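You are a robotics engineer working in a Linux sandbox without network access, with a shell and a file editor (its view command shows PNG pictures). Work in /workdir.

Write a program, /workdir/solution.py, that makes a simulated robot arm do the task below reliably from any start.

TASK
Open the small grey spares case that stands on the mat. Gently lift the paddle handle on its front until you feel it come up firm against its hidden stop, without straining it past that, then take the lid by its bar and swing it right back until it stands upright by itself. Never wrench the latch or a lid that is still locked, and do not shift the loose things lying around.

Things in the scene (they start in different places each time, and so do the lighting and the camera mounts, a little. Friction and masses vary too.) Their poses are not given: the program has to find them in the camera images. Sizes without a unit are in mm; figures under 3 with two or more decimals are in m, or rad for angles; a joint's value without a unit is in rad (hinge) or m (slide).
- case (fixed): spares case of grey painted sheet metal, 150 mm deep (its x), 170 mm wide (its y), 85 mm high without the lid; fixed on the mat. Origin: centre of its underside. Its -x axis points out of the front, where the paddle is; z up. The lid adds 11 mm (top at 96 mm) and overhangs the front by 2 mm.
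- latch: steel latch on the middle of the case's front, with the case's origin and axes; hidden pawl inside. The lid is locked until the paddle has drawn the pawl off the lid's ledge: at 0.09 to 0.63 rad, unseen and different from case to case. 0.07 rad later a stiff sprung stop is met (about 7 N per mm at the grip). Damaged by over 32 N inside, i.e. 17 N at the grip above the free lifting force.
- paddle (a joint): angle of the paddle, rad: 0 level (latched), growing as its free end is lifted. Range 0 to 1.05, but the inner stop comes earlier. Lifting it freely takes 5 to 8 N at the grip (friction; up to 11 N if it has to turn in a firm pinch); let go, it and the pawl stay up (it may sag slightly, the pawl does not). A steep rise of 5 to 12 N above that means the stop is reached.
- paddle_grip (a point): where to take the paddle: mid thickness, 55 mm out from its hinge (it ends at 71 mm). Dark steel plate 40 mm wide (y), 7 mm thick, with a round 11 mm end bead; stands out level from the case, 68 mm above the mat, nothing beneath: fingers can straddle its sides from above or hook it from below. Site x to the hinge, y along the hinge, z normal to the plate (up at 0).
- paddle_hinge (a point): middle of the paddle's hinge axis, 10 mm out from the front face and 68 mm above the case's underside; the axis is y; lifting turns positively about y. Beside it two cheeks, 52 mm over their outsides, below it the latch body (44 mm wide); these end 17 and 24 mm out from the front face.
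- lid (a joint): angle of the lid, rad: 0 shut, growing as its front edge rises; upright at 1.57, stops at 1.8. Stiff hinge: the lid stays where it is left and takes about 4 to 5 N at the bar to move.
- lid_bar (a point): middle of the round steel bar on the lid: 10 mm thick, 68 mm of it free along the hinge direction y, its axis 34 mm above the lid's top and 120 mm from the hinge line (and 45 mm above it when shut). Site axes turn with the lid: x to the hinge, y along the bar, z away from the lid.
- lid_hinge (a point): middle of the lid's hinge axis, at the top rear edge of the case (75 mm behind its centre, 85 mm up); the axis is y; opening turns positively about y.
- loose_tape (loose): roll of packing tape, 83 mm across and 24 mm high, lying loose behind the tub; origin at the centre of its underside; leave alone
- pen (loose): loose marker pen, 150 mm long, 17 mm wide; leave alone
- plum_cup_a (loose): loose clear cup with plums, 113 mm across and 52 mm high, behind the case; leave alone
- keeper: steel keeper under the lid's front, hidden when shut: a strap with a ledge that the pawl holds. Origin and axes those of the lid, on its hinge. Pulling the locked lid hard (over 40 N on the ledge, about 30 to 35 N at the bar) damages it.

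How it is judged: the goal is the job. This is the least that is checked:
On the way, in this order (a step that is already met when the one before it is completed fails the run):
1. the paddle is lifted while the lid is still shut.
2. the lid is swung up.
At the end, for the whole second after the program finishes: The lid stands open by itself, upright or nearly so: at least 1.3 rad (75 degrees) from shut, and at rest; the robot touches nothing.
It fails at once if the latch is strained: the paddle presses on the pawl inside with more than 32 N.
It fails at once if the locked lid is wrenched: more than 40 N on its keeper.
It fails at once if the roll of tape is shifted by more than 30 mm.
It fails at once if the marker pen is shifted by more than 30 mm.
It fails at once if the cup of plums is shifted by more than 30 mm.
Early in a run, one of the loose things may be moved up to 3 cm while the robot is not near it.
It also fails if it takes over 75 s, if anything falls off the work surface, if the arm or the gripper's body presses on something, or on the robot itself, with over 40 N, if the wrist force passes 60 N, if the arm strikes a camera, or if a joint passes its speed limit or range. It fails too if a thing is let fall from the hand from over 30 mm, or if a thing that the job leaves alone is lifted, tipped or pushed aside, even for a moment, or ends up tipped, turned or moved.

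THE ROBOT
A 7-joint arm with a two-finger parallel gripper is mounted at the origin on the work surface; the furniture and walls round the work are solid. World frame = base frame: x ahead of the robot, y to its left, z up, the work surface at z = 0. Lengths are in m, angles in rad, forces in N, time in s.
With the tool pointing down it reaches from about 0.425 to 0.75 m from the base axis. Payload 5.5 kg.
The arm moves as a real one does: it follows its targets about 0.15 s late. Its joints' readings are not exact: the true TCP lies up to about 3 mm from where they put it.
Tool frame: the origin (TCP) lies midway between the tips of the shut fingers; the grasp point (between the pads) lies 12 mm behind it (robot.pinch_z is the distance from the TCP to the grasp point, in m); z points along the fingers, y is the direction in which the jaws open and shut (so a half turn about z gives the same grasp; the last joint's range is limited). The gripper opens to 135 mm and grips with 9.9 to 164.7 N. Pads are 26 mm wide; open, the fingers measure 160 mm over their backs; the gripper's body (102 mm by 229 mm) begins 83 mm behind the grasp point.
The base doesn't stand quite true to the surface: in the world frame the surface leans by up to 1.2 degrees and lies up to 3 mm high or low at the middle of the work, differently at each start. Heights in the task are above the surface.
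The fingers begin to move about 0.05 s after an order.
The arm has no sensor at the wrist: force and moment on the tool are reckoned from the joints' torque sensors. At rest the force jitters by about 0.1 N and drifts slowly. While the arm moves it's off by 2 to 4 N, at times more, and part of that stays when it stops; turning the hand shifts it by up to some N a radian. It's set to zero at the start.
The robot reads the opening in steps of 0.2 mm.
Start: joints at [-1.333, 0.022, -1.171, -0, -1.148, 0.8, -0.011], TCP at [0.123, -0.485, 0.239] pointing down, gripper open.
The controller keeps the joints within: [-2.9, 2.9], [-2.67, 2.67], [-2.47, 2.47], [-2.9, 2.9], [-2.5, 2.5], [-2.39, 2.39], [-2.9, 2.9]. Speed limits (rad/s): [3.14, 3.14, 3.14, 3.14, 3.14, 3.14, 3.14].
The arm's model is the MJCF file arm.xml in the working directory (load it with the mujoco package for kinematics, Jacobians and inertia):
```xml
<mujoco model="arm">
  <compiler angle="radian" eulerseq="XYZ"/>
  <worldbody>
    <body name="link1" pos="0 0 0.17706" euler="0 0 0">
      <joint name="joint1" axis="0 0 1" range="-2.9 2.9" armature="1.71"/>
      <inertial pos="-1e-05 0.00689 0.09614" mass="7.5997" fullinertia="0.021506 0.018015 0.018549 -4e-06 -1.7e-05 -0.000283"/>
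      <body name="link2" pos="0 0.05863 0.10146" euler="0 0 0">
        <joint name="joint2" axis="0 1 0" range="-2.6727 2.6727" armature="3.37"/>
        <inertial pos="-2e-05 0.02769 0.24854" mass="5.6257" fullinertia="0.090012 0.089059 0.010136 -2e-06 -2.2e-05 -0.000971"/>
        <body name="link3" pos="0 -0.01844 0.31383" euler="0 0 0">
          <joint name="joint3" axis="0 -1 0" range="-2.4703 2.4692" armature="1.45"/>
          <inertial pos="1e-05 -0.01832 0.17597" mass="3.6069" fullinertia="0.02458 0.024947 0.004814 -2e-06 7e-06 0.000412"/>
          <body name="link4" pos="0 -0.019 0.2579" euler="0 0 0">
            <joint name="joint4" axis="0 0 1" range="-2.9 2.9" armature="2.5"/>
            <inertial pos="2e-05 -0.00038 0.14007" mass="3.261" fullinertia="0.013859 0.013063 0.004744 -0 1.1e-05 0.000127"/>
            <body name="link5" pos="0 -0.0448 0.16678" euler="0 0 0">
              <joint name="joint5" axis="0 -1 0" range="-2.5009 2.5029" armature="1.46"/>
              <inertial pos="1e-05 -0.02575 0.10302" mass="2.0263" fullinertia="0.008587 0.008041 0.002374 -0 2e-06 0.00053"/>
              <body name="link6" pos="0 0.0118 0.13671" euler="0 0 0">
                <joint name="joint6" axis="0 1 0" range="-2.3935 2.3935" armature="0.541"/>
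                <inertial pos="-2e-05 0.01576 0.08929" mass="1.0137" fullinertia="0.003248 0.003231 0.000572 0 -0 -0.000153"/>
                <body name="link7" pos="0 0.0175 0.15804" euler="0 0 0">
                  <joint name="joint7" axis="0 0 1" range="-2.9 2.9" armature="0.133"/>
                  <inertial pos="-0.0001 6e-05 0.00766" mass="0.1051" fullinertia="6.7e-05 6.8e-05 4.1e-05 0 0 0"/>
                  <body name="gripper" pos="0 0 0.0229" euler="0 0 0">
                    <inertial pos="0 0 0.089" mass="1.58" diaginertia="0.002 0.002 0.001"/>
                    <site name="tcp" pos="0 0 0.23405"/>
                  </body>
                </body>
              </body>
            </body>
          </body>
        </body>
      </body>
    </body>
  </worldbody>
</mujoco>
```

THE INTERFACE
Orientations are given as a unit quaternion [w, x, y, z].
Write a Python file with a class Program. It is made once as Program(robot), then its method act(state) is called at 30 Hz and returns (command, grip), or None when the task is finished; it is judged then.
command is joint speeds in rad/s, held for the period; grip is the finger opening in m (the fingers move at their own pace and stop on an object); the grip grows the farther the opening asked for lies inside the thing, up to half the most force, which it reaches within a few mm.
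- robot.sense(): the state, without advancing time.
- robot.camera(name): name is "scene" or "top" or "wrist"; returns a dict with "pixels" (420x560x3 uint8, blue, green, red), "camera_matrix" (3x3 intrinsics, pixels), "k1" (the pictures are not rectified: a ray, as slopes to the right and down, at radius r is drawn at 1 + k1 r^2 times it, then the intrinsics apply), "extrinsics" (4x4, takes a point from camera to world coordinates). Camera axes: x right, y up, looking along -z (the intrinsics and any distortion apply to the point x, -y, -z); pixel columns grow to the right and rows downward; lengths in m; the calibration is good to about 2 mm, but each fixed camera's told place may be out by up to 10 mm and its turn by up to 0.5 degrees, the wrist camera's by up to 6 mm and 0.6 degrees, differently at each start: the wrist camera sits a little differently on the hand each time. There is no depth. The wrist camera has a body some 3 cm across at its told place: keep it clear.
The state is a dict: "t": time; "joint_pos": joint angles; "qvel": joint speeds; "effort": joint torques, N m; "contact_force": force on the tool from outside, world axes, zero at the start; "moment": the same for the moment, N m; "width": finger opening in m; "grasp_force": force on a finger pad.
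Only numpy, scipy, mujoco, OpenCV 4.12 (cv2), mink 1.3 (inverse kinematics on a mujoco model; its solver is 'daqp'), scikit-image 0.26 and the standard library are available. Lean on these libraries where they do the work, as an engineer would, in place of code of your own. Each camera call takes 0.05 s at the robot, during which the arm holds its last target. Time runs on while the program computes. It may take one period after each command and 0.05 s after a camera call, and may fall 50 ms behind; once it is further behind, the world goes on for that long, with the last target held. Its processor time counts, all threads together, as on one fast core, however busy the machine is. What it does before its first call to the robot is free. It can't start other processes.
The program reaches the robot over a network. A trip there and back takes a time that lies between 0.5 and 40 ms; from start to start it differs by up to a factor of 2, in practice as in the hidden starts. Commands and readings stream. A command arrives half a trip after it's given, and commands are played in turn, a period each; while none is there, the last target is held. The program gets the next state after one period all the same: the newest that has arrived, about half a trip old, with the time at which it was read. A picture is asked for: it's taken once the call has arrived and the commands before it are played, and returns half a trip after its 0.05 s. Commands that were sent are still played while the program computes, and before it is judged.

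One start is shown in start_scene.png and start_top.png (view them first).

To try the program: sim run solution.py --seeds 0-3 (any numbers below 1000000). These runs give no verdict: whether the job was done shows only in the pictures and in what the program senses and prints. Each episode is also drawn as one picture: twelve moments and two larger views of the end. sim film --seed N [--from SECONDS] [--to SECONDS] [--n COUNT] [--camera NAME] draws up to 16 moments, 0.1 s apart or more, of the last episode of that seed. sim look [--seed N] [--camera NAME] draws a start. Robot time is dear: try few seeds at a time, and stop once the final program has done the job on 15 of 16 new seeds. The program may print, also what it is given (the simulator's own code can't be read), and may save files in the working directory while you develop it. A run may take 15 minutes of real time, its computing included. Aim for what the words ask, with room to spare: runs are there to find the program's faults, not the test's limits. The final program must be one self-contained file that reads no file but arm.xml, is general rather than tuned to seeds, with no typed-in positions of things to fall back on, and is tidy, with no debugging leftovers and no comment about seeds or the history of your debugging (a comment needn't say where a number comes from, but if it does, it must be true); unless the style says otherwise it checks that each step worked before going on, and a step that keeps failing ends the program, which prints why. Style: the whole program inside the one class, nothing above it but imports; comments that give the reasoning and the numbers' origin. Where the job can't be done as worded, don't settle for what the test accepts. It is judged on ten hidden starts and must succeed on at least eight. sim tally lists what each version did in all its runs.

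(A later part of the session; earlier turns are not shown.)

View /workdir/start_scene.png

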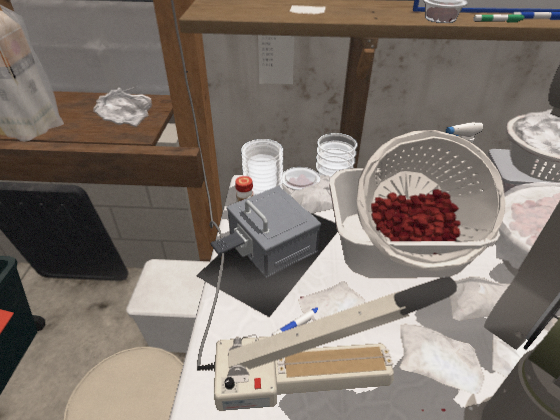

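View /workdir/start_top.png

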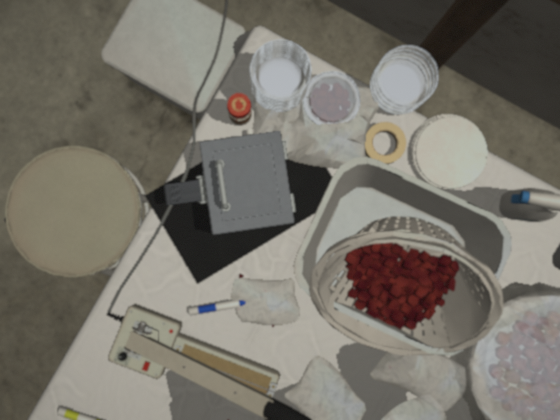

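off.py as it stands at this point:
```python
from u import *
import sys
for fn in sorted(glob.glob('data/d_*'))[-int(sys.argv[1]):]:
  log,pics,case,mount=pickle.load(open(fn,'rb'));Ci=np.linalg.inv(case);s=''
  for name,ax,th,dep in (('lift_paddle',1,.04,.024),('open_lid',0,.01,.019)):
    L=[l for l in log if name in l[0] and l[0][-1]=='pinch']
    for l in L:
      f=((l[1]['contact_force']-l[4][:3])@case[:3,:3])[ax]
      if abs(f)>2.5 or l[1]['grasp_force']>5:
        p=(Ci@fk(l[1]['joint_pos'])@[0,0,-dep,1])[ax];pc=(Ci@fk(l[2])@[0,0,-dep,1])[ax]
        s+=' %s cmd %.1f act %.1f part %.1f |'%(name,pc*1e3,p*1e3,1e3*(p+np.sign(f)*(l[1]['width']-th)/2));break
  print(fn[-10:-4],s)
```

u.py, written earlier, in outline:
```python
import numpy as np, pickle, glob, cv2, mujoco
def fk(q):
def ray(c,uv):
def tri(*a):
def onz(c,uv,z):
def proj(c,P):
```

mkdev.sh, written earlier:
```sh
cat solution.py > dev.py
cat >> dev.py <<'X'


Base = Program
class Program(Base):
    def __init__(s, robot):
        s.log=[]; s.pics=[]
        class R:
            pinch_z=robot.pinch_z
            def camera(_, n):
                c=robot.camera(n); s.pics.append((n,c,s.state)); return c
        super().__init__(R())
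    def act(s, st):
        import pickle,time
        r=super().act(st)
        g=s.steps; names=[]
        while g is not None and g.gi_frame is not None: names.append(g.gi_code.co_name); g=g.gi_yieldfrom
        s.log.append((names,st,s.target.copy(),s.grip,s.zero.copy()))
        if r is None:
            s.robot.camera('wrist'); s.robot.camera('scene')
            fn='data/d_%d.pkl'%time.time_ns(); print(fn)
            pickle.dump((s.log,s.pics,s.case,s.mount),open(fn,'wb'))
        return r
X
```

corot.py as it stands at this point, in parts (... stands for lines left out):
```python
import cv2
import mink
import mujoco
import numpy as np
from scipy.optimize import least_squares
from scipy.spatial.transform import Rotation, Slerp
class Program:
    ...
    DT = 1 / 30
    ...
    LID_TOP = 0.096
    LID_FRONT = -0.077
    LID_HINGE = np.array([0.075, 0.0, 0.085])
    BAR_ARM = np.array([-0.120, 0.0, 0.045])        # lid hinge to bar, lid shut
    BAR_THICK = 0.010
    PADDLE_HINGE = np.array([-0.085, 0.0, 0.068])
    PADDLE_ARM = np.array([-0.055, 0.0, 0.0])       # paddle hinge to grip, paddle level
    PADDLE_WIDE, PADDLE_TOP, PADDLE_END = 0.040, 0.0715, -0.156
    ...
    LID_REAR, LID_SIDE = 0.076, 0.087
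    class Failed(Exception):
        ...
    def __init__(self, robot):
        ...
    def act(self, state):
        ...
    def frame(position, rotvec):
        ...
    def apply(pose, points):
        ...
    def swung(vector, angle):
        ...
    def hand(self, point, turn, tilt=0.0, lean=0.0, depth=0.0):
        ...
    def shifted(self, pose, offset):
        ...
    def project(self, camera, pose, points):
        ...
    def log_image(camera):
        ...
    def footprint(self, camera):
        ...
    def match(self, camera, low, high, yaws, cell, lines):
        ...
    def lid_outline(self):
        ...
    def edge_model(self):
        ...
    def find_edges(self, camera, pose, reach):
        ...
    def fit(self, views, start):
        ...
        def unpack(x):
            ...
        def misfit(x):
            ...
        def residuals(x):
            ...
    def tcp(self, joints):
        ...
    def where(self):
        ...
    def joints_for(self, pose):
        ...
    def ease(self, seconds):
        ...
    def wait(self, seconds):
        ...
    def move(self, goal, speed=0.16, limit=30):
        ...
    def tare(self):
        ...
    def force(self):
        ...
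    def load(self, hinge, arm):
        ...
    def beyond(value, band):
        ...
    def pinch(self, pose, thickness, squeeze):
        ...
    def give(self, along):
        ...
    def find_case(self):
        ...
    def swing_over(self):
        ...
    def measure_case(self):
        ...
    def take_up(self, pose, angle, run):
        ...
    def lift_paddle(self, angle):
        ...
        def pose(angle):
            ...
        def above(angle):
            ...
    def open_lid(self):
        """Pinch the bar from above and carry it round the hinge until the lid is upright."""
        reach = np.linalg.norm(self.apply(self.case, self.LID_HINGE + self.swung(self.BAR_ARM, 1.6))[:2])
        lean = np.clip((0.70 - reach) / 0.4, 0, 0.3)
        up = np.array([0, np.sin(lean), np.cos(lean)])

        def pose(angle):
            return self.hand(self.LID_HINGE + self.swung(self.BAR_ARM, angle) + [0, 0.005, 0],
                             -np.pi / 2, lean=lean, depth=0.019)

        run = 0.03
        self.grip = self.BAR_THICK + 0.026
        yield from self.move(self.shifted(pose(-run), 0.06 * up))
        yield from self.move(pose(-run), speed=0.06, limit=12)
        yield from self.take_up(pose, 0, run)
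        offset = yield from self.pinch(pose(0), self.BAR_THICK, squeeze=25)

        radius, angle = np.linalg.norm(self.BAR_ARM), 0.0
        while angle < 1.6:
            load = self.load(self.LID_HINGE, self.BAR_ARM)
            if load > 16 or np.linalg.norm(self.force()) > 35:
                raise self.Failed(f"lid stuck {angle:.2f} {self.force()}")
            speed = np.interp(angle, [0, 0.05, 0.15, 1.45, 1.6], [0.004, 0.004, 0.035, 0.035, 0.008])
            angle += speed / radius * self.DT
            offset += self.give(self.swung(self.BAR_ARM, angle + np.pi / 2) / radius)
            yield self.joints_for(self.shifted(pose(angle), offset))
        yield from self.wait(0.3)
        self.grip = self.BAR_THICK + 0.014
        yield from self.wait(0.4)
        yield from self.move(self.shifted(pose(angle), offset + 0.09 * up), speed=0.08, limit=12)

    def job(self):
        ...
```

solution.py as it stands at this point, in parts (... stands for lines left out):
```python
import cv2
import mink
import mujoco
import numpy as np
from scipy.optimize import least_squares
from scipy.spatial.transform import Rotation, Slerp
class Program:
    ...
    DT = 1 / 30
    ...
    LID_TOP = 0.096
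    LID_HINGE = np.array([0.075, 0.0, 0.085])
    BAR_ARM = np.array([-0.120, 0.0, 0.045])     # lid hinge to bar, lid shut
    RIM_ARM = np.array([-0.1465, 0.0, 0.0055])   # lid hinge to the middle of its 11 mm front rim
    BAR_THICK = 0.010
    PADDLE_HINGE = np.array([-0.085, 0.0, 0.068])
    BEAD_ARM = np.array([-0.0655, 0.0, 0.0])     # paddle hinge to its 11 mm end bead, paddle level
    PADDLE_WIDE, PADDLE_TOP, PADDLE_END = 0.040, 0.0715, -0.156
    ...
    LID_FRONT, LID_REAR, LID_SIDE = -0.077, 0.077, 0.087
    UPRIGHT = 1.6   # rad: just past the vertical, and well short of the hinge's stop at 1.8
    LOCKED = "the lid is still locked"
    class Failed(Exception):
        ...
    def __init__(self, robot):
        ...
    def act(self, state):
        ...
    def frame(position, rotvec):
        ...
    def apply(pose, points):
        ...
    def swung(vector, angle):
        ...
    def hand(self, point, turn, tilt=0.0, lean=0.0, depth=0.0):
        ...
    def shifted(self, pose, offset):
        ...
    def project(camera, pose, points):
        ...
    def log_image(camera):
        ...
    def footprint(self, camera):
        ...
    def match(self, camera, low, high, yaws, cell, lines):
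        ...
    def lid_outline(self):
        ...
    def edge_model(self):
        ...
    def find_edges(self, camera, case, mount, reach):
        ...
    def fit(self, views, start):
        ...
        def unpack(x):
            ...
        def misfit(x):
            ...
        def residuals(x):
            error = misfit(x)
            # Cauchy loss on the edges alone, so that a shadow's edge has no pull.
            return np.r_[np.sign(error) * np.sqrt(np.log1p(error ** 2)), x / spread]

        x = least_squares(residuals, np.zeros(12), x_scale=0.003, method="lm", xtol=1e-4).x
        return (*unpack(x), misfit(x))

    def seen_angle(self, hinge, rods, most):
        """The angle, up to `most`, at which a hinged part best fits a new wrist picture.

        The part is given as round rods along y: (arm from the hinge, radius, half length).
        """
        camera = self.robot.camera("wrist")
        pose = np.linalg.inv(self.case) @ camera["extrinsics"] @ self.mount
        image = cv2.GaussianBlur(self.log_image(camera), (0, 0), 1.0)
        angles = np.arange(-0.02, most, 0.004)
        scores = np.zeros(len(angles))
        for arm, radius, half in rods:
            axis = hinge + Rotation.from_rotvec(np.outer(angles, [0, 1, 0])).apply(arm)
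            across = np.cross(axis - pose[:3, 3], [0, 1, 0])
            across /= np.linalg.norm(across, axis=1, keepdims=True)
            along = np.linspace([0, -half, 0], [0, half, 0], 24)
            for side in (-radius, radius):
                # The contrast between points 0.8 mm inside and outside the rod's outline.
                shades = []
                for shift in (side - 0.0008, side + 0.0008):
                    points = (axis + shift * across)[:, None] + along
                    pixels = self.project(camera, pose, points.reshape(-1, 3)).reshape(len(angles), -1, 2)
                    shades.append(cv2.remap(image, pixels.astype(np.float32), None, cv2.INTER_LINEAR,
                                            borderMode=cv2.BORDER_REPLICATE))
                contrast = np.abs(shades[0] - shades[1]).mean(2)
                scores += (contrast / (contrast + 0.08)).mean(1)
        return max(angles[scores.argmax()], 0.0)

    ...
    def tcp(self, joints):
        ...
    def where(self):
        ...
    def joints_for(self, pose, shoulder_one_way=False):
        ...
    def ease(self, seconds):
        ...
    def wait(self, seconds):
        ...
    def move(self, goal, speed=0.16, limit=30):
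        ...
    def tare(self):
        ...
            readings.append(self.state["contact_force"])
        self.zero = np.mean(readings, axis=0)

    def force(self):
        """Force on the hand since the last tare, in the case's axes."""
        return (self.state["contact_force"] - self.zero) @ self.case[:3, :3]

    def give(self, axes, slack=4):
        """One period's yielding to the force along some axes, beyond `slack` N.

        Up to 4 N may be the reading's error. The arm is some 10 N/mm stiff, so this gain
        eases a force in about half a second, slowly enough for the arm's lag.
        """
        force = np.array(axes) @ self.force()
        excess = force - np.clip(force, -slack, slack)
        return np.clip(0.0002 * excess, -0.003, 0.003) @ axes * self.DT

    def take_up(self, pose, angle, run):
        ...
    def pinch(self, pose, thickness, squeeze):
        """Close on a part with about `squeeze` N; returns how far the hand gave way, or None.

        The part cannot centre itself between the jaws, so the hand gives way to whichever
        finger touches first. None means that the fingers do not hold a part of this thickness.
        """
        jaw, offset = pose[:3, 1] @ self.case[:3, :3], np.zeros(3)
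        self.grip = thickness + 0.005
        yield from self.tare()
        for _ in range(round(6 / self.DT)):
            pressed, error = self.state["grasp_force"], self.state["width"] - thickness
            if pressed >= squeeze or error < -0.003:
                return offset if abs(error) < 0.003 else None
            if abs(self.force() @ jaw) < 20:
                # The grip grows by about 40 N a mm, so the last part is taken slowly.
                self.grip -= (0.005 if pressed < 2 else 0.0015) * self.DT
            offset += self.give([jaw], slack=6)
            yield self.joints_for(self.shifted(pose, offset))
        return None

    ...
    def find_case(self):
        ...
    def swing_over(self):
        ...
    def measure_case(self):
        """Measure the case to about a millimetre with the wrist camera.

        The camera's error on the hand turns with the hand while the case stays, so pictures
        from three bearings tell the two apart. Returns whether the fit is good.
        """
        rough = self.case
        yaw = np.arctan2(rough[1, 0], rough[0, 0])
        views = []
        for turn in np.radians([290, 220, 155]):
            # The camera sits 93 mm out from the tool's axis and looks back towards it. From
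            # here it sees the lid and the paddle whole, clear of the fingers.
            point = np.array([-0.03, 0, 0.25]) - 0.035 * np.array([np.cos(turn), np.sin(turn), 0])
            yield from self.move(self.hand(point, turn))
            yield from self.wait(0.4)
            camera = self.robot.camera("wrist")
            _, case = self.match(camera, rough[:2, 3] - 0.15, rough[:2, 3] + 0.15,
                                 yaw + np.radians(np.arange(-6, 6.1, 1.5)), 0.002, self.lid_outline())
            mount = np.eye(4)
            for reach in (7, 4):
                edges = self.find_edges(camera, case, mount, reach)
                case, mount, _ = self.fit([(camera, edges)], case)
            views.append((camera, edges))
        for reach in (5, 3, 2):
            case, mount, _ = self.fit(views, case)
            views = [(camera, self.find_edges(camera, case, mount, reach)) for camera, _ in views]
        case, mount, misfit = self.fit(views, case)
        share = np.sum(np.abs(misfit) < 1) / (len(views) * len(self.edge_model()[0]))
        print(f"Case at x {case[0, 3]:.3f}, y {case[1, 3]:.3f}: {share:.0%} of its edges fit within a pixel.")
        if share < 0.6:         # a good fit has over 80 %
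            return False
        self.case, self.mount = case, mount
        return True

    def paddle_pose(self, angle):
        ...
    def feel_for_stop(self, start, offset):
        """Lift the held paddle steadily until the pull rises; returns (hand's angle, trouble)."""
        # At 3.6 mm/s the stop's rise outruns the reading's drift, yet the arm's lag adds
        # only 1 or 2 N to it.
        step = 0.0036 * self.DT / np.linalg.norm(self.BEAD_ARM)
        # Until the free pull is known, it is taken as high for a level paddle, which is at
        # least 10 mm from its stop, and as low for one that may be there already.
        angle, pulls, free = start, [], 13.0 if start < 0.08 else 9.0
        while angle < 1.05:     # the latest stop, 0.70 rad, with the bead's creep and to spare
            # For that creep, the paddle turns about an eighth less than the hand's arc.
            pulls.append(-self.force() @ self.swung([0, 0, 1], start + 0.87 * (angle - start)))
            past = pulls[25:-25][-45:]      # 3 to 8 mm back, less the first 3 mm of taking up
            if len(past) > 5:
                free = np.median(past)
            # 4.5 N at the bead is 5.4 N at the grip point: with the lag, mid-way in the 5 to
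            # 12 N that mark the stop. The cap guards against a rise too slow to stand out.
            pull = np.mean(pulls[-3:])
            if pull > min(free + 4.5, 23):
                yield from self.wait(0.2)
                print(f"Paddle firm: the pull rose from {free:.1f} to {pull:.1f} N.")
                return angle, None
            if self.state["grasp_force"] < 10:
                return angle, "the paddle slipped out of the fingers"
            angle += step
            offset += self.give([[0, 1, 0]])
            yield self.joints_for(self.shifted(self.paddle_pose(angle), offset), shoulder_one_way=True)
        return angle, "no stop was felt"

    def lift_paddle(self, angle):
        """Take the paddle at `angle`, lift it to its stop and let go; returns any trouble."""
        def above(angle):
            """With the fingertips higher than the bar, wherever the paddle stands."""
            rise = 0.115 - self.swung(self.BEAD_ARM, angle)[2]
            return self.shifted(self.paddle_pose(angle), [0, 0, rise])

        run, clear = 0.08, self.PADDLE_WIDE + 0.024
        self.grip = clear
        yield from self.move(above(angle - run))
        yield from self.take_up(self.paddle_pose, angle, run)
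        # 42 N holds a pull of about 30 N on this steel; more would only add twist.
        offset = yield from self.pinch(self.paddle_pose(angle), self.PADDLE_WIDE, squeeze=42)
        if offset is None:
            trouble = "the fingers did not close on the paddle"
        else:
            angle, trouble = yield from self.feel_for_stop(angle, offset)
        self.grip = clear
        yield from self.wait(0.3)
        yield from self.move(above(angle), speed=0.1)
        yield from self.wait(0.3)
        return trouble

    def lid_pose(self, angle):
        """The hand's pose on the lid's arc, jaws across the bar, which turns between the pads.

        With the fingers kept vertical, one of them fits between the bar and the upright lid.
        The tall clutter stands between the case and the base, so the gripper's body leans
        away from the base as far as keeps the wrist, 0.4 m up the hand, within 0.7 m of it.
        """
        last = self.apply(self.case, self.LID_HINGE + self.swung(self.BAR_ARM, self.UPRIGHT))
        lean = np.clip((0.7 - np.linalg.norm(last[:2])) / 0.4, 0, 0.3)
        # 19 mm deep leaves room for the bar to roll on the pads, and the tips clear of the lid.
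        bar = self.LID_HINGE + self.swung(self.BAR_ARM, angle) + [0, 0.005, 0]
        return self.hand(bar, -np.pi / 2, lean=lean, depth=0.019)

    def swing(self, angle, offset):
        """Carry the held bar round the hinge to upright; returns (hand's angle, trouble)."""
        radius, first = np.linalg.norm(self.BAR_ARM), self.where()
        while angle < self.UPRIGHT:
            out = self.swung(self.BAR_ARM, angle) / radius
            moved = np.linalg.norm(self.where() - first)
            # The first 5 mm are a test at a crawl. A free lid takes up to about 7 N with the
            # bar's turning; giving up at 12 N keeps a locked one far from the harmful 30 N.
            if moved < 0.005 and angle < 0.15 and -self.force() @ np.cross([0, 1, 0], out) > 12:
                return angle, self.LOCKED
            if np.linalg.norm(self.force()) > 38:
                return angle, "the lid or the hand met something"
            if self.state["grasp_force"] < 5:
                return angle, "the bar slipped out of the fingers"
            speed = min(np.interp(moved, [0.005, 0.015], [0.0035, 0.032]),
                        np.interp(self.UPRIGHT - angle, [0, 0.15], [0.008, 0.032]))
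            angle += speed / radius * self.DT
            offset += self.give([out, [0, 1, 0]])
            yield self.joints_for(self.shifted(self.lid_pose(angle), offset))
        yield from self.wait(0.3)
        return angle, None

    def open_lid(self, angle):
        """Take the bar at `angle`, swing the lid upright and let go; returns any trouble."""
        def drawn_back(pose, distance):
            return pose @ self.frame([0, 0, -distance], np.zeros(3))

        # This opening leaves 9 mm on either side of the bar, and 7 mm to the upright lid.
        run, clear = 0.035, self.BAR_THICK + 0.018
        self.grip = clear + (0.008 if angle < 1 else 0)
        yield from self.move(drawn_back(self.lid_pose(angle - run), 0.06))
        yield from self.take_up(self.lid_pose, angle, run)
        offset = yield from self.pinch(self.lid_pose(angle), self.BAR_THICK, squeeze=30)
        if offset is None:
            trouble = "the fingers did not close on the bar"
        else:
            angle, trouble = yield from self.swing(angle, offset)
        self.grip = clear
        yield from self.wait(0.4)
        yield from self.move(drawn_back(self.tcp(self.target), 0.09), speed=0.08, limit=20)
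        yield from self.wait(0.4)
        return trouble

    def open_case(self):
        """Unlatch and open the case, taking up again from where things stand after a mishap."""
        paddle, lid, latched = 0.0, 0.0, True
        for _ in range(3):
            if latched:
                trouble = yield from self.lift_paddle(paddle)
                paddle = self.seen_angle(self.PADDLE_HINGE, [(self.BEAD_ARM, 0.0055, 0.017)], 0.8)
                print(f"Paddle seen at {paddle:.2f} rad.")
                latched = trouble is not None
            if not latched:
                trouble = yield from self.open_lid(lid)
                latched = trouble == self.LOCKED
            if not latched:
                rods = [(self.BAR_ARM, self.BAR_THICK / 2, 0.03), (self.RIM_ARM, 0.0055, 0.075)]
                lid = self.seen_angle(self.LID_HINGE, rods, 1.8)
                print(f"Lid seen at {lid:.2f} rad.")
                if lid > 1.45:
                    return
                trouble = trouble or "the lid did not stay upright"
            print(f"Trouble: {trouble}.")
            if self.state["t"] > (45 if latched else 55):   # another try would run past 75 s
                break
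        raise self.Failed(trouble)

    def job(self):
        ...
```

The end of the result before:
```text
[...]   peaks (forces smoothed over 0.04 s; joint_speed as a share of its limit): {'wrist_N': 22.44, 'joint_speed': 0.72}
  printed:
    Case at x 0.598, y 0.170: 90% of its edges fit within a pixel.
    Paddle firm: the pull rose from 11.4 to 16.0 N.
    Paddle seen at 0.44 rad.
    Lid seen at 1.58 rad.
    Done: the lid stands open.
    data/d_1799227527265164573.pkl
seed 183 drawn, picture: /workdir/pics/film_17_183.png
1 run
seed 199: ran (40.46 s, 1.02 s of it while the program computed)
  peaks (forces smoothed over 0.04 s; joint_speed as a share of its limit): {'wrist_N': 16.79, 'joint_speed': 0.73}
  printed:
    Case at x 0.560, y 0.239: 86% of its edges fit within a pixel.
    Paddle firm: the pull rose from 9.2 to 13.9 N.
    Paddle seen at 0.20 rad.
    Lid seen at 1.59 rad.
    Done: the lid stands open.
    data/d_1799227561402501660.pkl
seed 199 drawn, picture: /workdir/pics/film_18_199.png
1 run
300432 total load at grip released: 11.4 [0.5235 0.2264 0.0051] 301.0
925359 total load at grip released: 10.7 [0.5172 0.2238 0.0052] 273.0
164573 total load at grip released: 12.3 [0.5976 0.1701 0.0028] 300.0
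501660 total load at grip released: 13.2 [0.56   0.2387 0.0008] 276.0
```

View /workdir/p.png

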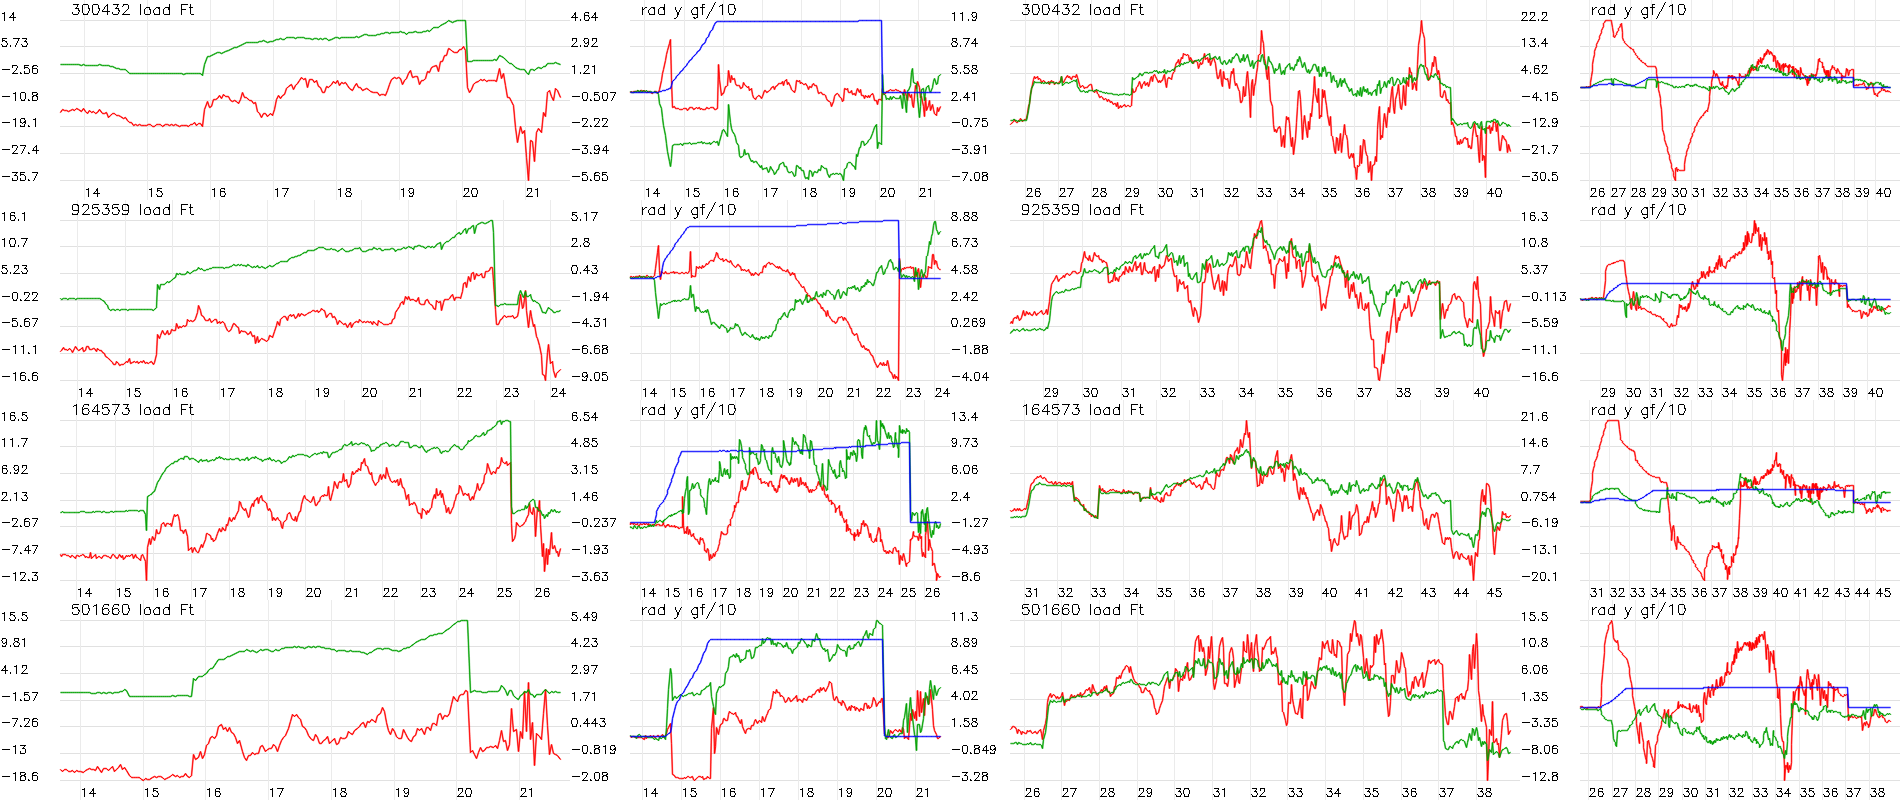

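```bash
cd /workdir; python off.py 4; python - <<'E'
from u import *
ims=[]
for fn in sorted(glob.glob('data/d_*'))[-4:]:
    log,pics,case,mount=pickle.load(open(fn,'rb'));c=dict(pics[4][1]);c['extrinsics']=np.linalg.inv(case)@c['extrinsics']@mount
    w=cv2.resize(np.clip(c['pixels']*1.8,0,255).astype(np.uint8),None,fx=3,fy=3,interpolation=cv2.INTER_CUBIC)
    for a in np.arange(0,.8,.1):
        for p in proj(c,[[-.085-.0655*np.cos(a),s,.068+.0655*np.sin(a)] for s in (-.02,.02)]): cv2.circle(w,tuple(np.rint(p*3+1).astype(int)),2,(0,0,255),-1)
    ims.append(w[450:1000,520:980])
cv2.imwrite('m.png',np.hstack(ims))
E
```

View /workdir/m.png

```text
300432  lift_paddle cmd 0.0 act 0.2 part -0.1 | open_lid cmd -45.0 act -44.7 part -45.9 |
925359  lift_paddle cmd 0.0 act 0.3 part -0.0 | open_lid cmd -45.0 act -45.2 part -45.2 |
164573  lift_paddle cmd -0.0 act 0.8 part 0.7 | open_lid cmd -45.0 act -44.8 part -46.1 |
501660  lift_paddle cmd 0.0 act 0.4 part 0.5 | open_lid cmd -45.0 act -45.3 part -45.6 |
```

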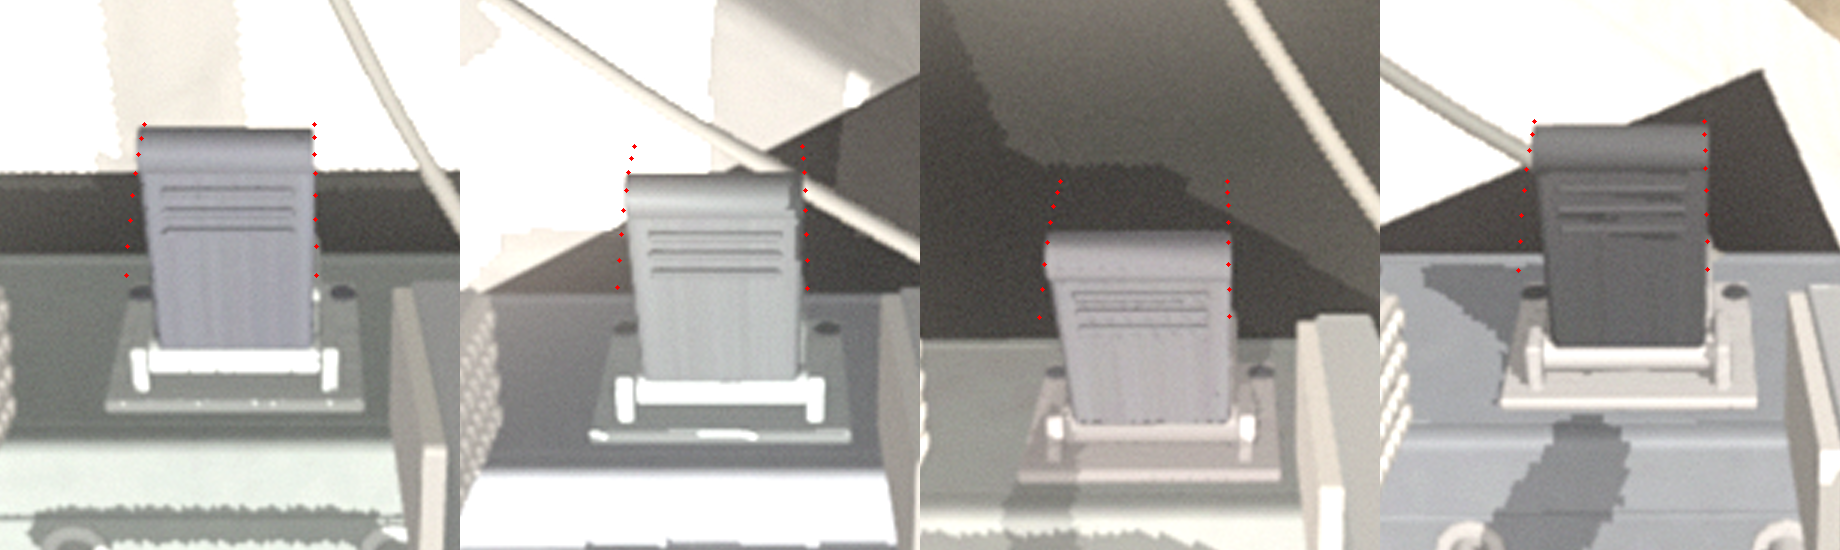

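```bash
cd /workdir; python - <<'E'
s=open('solution.py').read()
def rep(a,b):
    global s
    assert a in s,a
    s=s.replace(a,b)
rep('''    def seen_angle(self, hinge, rods, most):
        """The angle, up to `most`, at which a hinged part best fits a new wrist picture.

        The part is given as round rods along y: (arm from the hinge, radius, half length).
        """
''','''    def see_lid(self):
        """The lid's angle at which its bar and front rim best fit a new wrist picture."""
        # Both are taken as round rods: arm from the hinge, radius, half length.
        rods = (self.BAR_ARM, self.BAR_THICK / 2, 0.03), (self.RIM_ARM, 0.0055, 0.075)
''')
rep("np.arange(-0.02, most, 0.004)","np.arange(0, 1.8, 0.004)")
rep("axis = hinge + Rot","axis = self.LID_HINGE + Rot")
rep("return max(angles[scores.argmax()], 0.0)","return angles[scores.argmax()]")
rep("scores += (contrast / (contrast + 0.08)).mean(1)","scores += (contrast / (contrast + 0.08)).mean(1)    # no one edge may dominate")
rep('''                trouble = yield from self.lift_paddle(paddle)
                paddle = self.seen_angle(self.PADDLE_HINGE, [(self.BEAD_ARM, 0.0055, 0.017)], 0.8)
                print(f"Paddle seen at {paddle:.2f} rad.")
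''','''                paddle, trouble = yield from self.lift_paddle(paddle)
''')
rep('''                rods = [(self.BAR_ARM, self.BAR_THICK / 2, 0.03), (self.RIM_ARM, 0.0055, 0.075)]
                lid = self.seen_angle(self.LID_HINGE, rods, 1.8)
''','''                lid = self.see_lid()
''')
rep('''    def lift_paddle(self, angle):
        """Take the paddle at `angle`, lift it to its stop and let go; returns any trouble."""''','''    def lift_paddle(self, start):
        """Take the paddle at `start`, lift it to its stop and let go; returns (its angle, trouble)."""''')
rep("run, clear = 0.08, self.PADDLE_WIDE + 0.024","angle, run, clear = start, 0.08, self.PADDLE_WIDE + 0.024")
rep('''        yield from self.move(above(angle), speed=0.1)
        yield from self.wait(0.3)
        return trouble
''','''        yield from self.move(above(angle), speed=0.1)
        return min(start + self.FOLLOWS * (angle - start), 0.7), trouble
''')
rep('''            # For that creep, the paddle turns about an eighth less than the hand's arc.
''','')
rep("start + 0.87 * (angle - start)","start + self.FOLLOWS * (angle - start)")
rep('''print(f"Paddle firm: the pull rose from {free:.1f} to {pull:.1f} N.")''','''print(f"Paddle firm with the hand at {angle:.2f} rad: the pull rose from {free:.1f} to {pull:.1f} N.")''')
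rep('''    LOCKED =''','''    FOLLOWS = 0.85  # share of the hand's arc that the paddle follows, as seen in wrist pictures
    LOCKED =''')
rep('''        bar = self.LID_HINGE + self.swung(self.BAR_ARM, angle) + [0, 0.005, 0]''','''        # Aiming 1.5 mm to the front has the rear finger touch first, so that the hand gives
        # way in the direction of the swing and no joint has to reverse.
        bar = self.LID_HINGE + self.swung(self.BAR_ARM, angle) + [-0.0015, 0.005, 0]''')
rep("range(round(6 / self.DT))","range(round(8 / self.DT))")
rep("abs(self.force() @ jaw) < 20","abs(self.force() @ jaw) < 12")
rep("self.give([jaw], slack=6)","self.give([jaw])")
rep('''    def give(self, axes, slack=4):
        """One period's yielding to the force along some axes, beyond `slack` N.''','''    def give(self, axes):
        """One period's yielding to the force along some axes.''')
rep("np.clip(force, -slack, slack)","np.clip(force, -4, 4)")
open('solution.py','w').write(s)
E
sed -i 's/plot(\[(fn\[-10:-4\]+. load Ft.,t,o\[:,:2\])\]/plot([(fn[-10:-4]+" Ft",t,o[:,1])]/' multi.py
sh mkdev.sh; sim run dev.py --seeds 148; sim run dev.py --seeds 3-5; python multi.py 4; python off.py 4
```

View /workdir/p.png

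```text
seed 148: ran (39.58 s, 1.23 s of it while the program computed)
  peaks (forces smoothed over 0.04 s; joint_speed as a share of its limit): {'wrist_N': 13.5, 'joint_speed': 0.74}
  printed:
    Case at x 0.523, y 0.226: 83% of its edges fit within a pixel.
    Paddle firm with the hand at 0.23 rad: the pull rose from 8.9 to 13.5 N.
    Lid seen at 1.59 rad.
    Done: the lid stands open.
    data/d_1799227642730067030.pkl
seed 148 drawn, picture: /workdir/pics/film_19_148.png
1 run
seed 3: ran (40.89 s, 1.16 s of it while the program computed)
  peaks (forces smoothed over 0.04 s; joint_speed as a share of its limit): {'wrist_N': 17.82, 'joint_speed': 0.75}
  printed:
    Case at x 0.526, y 0.250: 89% of its edges fit within a pixel.
    Paddle firm with the hand at 0.31 rad: the pull rose from 7.2 to 11.7 N.
    Lid seen at 1.58 rad.
    Done: the lid stands open.
    data/d_1799227694920640609.pkl
seed 4: ran (46.21 s, 1.12 s of it while the program computed)
  peaks (forces smoothed over 0.04 s; joint_speed as a share of its limit): {'wrist_N': 17.29, 'joint_speed': 0.7}
  printed:
    Case at x 0.554, y 0.220: 79% of its edges fit within a pixel.
    Paddle firm with the hand at 0.59 rad: the pull rose from 11.2 to 15.8 N.
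    Lid seen at 1.59 rad.
    Done: the lid stands open.
    data/d_1799227695421091087.pkl
seed 5: ran (57.08 s, 1.17 s of it while the program computed)
  peaks (forces smoothed over 0.04 s; joint_speed as a share of its limit): {'wrist_N': 43.22, 'joint_speed': 0.69}
  printed:
    Case at x 0.575, y 0.201: 93% of its edges fit within a pixel.
    Paddle firm with the hand at 0.67 rad: the pull rose from 9.1 to 13.7 N.
    Lid seen at 1.34 rad.
    Trouble: the lid or the hand met something.
    Lid seen at 1.59 rad.
    Done: the lid stands open.
    data/d_1799227709003887392.pkl
seed 3 drawn, picture: /workdir/pics/film_22_3.png
seed 4 drawn, picture: /workdir/pics/film_22_4.png
seed 5 drawn, picture: /workdir/pics/film_22_5.png
3 run
067030 total load at grip released: 5.0 [0.5235 0.2264 0.005 ] 301.0
640609 total load at grip released: 11.8 [0.5258 0.2495 0.0009] 297.0
091087 total load at grip released: 11.7 [ 0.5538  0.2201 -0.0006] 298.0
887392 total load at grip released: 13.3 [ 0.5754  0.201  -0.0016] 281.0
067030  lift_paddle cmd -0.0 act 0.2 part -0.1 | open_lid cmd -46.5 act -45.9 part -45.9 |
640609  lift_paddle cmd 0.0 act 0.4 part 0.4 | open_lid cmd -46.5 act -46.4 part -46.1 |
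091087  lift_paddle cmd 0.0 act 0.5 part 0.2 | open_lid cmd -46.5 act -46.1 part -46.1 |
887392  lift_paddle cmd 0.0 act 0.2 part -0.2 | open_lid cmd -46.5 act -46.3 part -45.9 |
```

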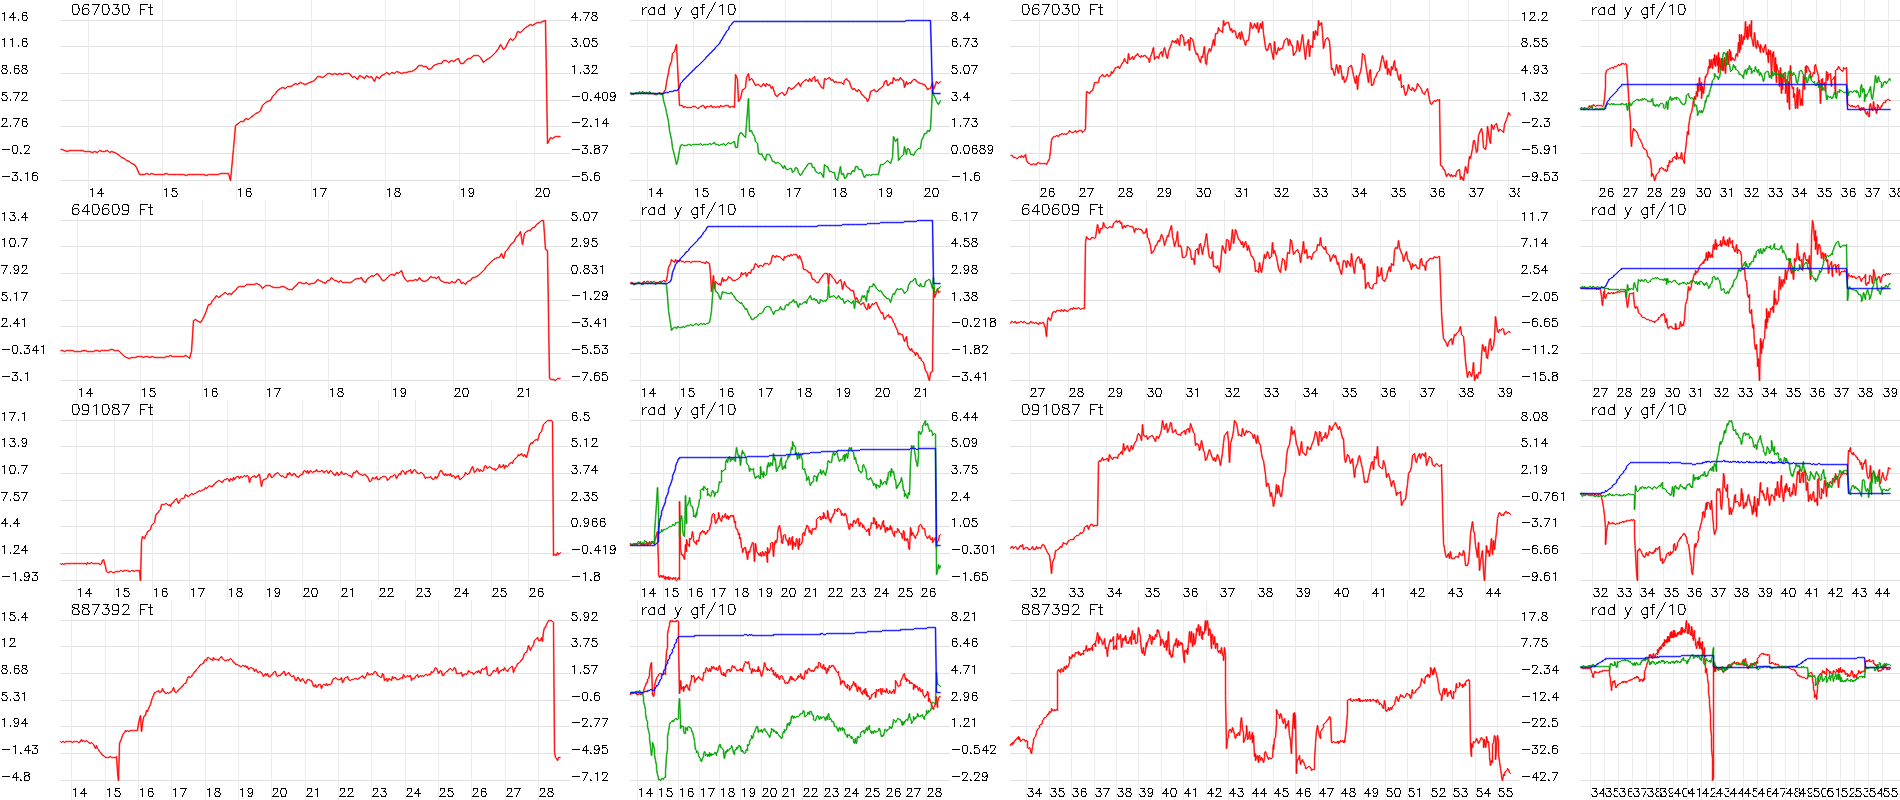

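```bash
cd /workdir; cat > lid.py <<'E'
from u import *
import sys
log,pics,case,mount=pickle.load(open(sorted(glob.glob('data/d_*'))[int(sys.argv[1])],'rb'));Ci=np.linalg.inv(case)
I=[i for i,l in enumerate(log) if l[0][-1:]==['swing']];I=[i for k,i in enumerate(I) if i-I[0]==k];L=log[I[0]:I[-1]+6];t=[l[1]['t'] for l in L]
pos=lambda q:1e3*((Ci@fk(q)@[0,0,-.019,1])[:3]-[.075,0,.085])
plot([('F',t,[(l[1]['contact_force']-l[4][:3])@case[:3,:3] for l in L]),('r act cmd',t,[[np.hypot(*pos(q)[::2])-128.2 for q in (l[1]['joint_pos'],l[2])] for l in L]),('q',t,[l[2]-L[0][2] for l in L]),('qerr lagged',t[5:],[1e3*(a[2]-b[1]['joint_pos']) for a,b in zip(L,L[5:])]),('eff',t,[l[1]['effort']-L[0][1]['effort'] for l in L])],sys.argv[2],W=950,H=230)
E
python lid.py -1 a.png; python lid.py -3 b.png; python -c "
from u import *
cv2.imwrite('p.png',np.hstack([cv2.imread('a.png'),cv2.imread('b.png')]))"
```

View /workdir/p.png

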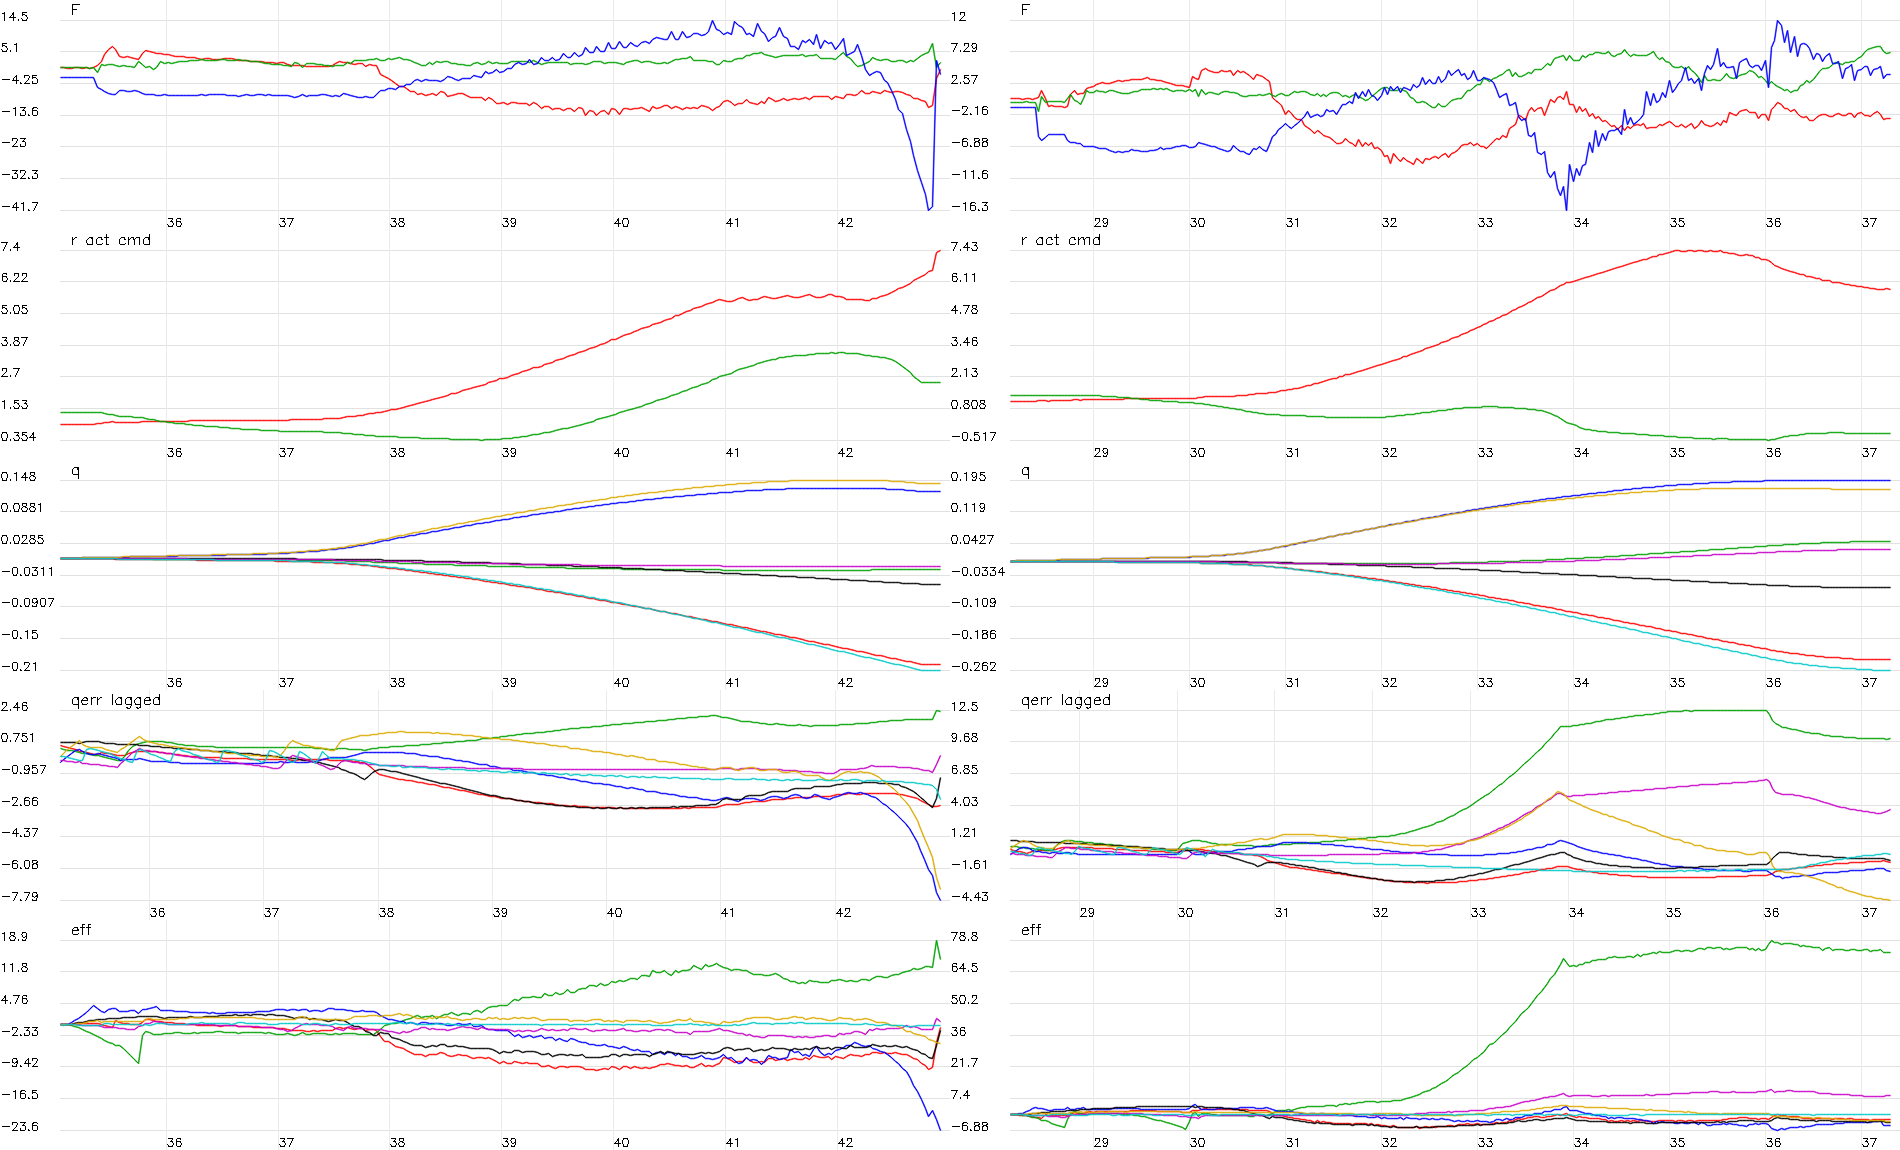

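```bash
cd /workdir; python - <<'E'
s=open('solution.py').read()
def rep(a,b):
    global s
    assert a in s,a
    s=s.replace(a,b)
rep('''            if self.state["grasp_force"] < 5:
                return angle, "the bar slipped out of the fingers"
''','''            if angle < 0.75:
                if self.state["grasp_force"] < 5:
                    return angle, "the bar slipped out of the fingers"
                offset += self.give([out, [0, 1, 0]])
            else:
                # From here the front finger pushes the bar, so the jaws only enclose it. It can
                # then slide on the pads when the joints stick at the top of the arc.
                self.grip = self.BAR_THICK + 0.002
''')
rep('''            offset += self.give([out, [0, 1, 0]])
            yield''','''            yield''')
rep("self.BAR_THICK, squeeze=30","self.BAR_THICK, squeeze=25")
rep("pulls[25:-25][-45:]      # 3 to 8 mm back, less the first 3 mm of taking up","pulls[42:-28][-42:]      # 3 to 8 mm back, less the first 5 mm of taking up")
rep('''            # 4.5 N at the bead is 5.4 N at the grip point: with the lag, mid-way in the 5 to
''','''            # 5.5 N at the bead is 6.5 N at the grip point: with the lag, mid-way in the 5 to
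''')
rep("min(free + 4.5, 23)","min(free + 5.5, 23)")
rep("# a good fit has over 80 %","# a good fit has about 80 to 90 %")
rep('''                trouble = trouble or "the lid did not stay upright"
''','''                trouble = trouble or "the lid did not stay upright"
                latched = lid < 0.05    # the bar may have slipped because the lid is locked
''')
open('solution.py','w').write(s)
E
sh mkdev.sh; sim run dev.py --seeds 5-8; python multi.py 4
```

View /workdir/p.png

```text
seed 5: ran (47.75 s, 1.17 s of it while the program computed)
  peaks (forces smoothed over 0.04 s; joint_speed as a share of its limit): {'wrist_N': 17.5, 'joint_speed': 0.69}
  printed:
    Case at x 0.575, y 0.201: 93% of its edges fit within a pixel.
    Paddle firm with the hand at 0.68 rad: the pull rose from 9.1 to 14.8 N.
    Lid seen at 1.58 rad.
    Done: the lid stands open.
    data/d_1799227816793835520.pkl
seed 6: ran (48.57 s, 1.1 s of it while the program computed)
  peaks (forces smoothed over 0.04 s; joint_speed as a share of its limit): {'wrist_N': 19.02, 'joint_speed': 0.69}
  printed:
    Case at x 0.571, y 0.221: 86% of its edges fit within a pixel.
    Paddle firm with the hand at 0.76 rad: the pull rose from 10.8 to 16.3 N.
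    Lid seen at 1.59 rad.
    Done: the lid stands open.
    data/d_1799227824088019607.pkl
seed 7: ran (44.03 s, 1.04 s of it while the program computed)
  peaks (forces smoothed over 0.04 s; joint_speed as a share of its limit): {'wrist_N': 17.25, 'joint_speed': 0.71}
  printed:
    Case at x 0.559, y 0.177: 92% of its edges fit within a pixel.
    Paddle firm with the hand at 0.50 rad: the pull rose from 11.0 to 16.6 N.
    Lid seen at 1.59 rad.
    Done: the lid stands open.
    data/d_1799227813482362201.pkl
seed 8: ran (44.25 s, 1.08 s of it while the program computed)
  peaks (forces smoothed over 0.04 s; joint_speed as a share of its limit): {'wrist_N': 19.69, 'joint_speed': 0.72}
  printed:
    Case at x 0.549, y 0.209: 88% of its edges fit within a pixel.
    Paddle firm with the hand at 0.49 rad: the pull rose from 10.0 to 15.6 N.
    Lid seen at 1.58 rad.
    Done: the lid stands open.
    data/d_1799227817783820128.pkl
seed 5 drawn, picture: /workdir/pics/film_26_5.png
seed 6 drawn, picture: /workdir/pics/film_26_6.png
seed 7 drawn, picture: /workdir/pics/film_26_7.png
seed 8 drawn, picture: /workdir/pics/film_26_8.png
4 run
362201 total load at grip released: 13.3 [0.5591 0.1771 0.0038] 285.0
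835520 total load at grip released: 14.7 [ 0.5754  0.201  -0.0016] 281.0
820128 total load at grip released: 13.5 [0.5487 0.2089 0.0012] 274.0
019607 total load at grip released: 13.0 [0.5714 0.221  0.0073] 297.0
```

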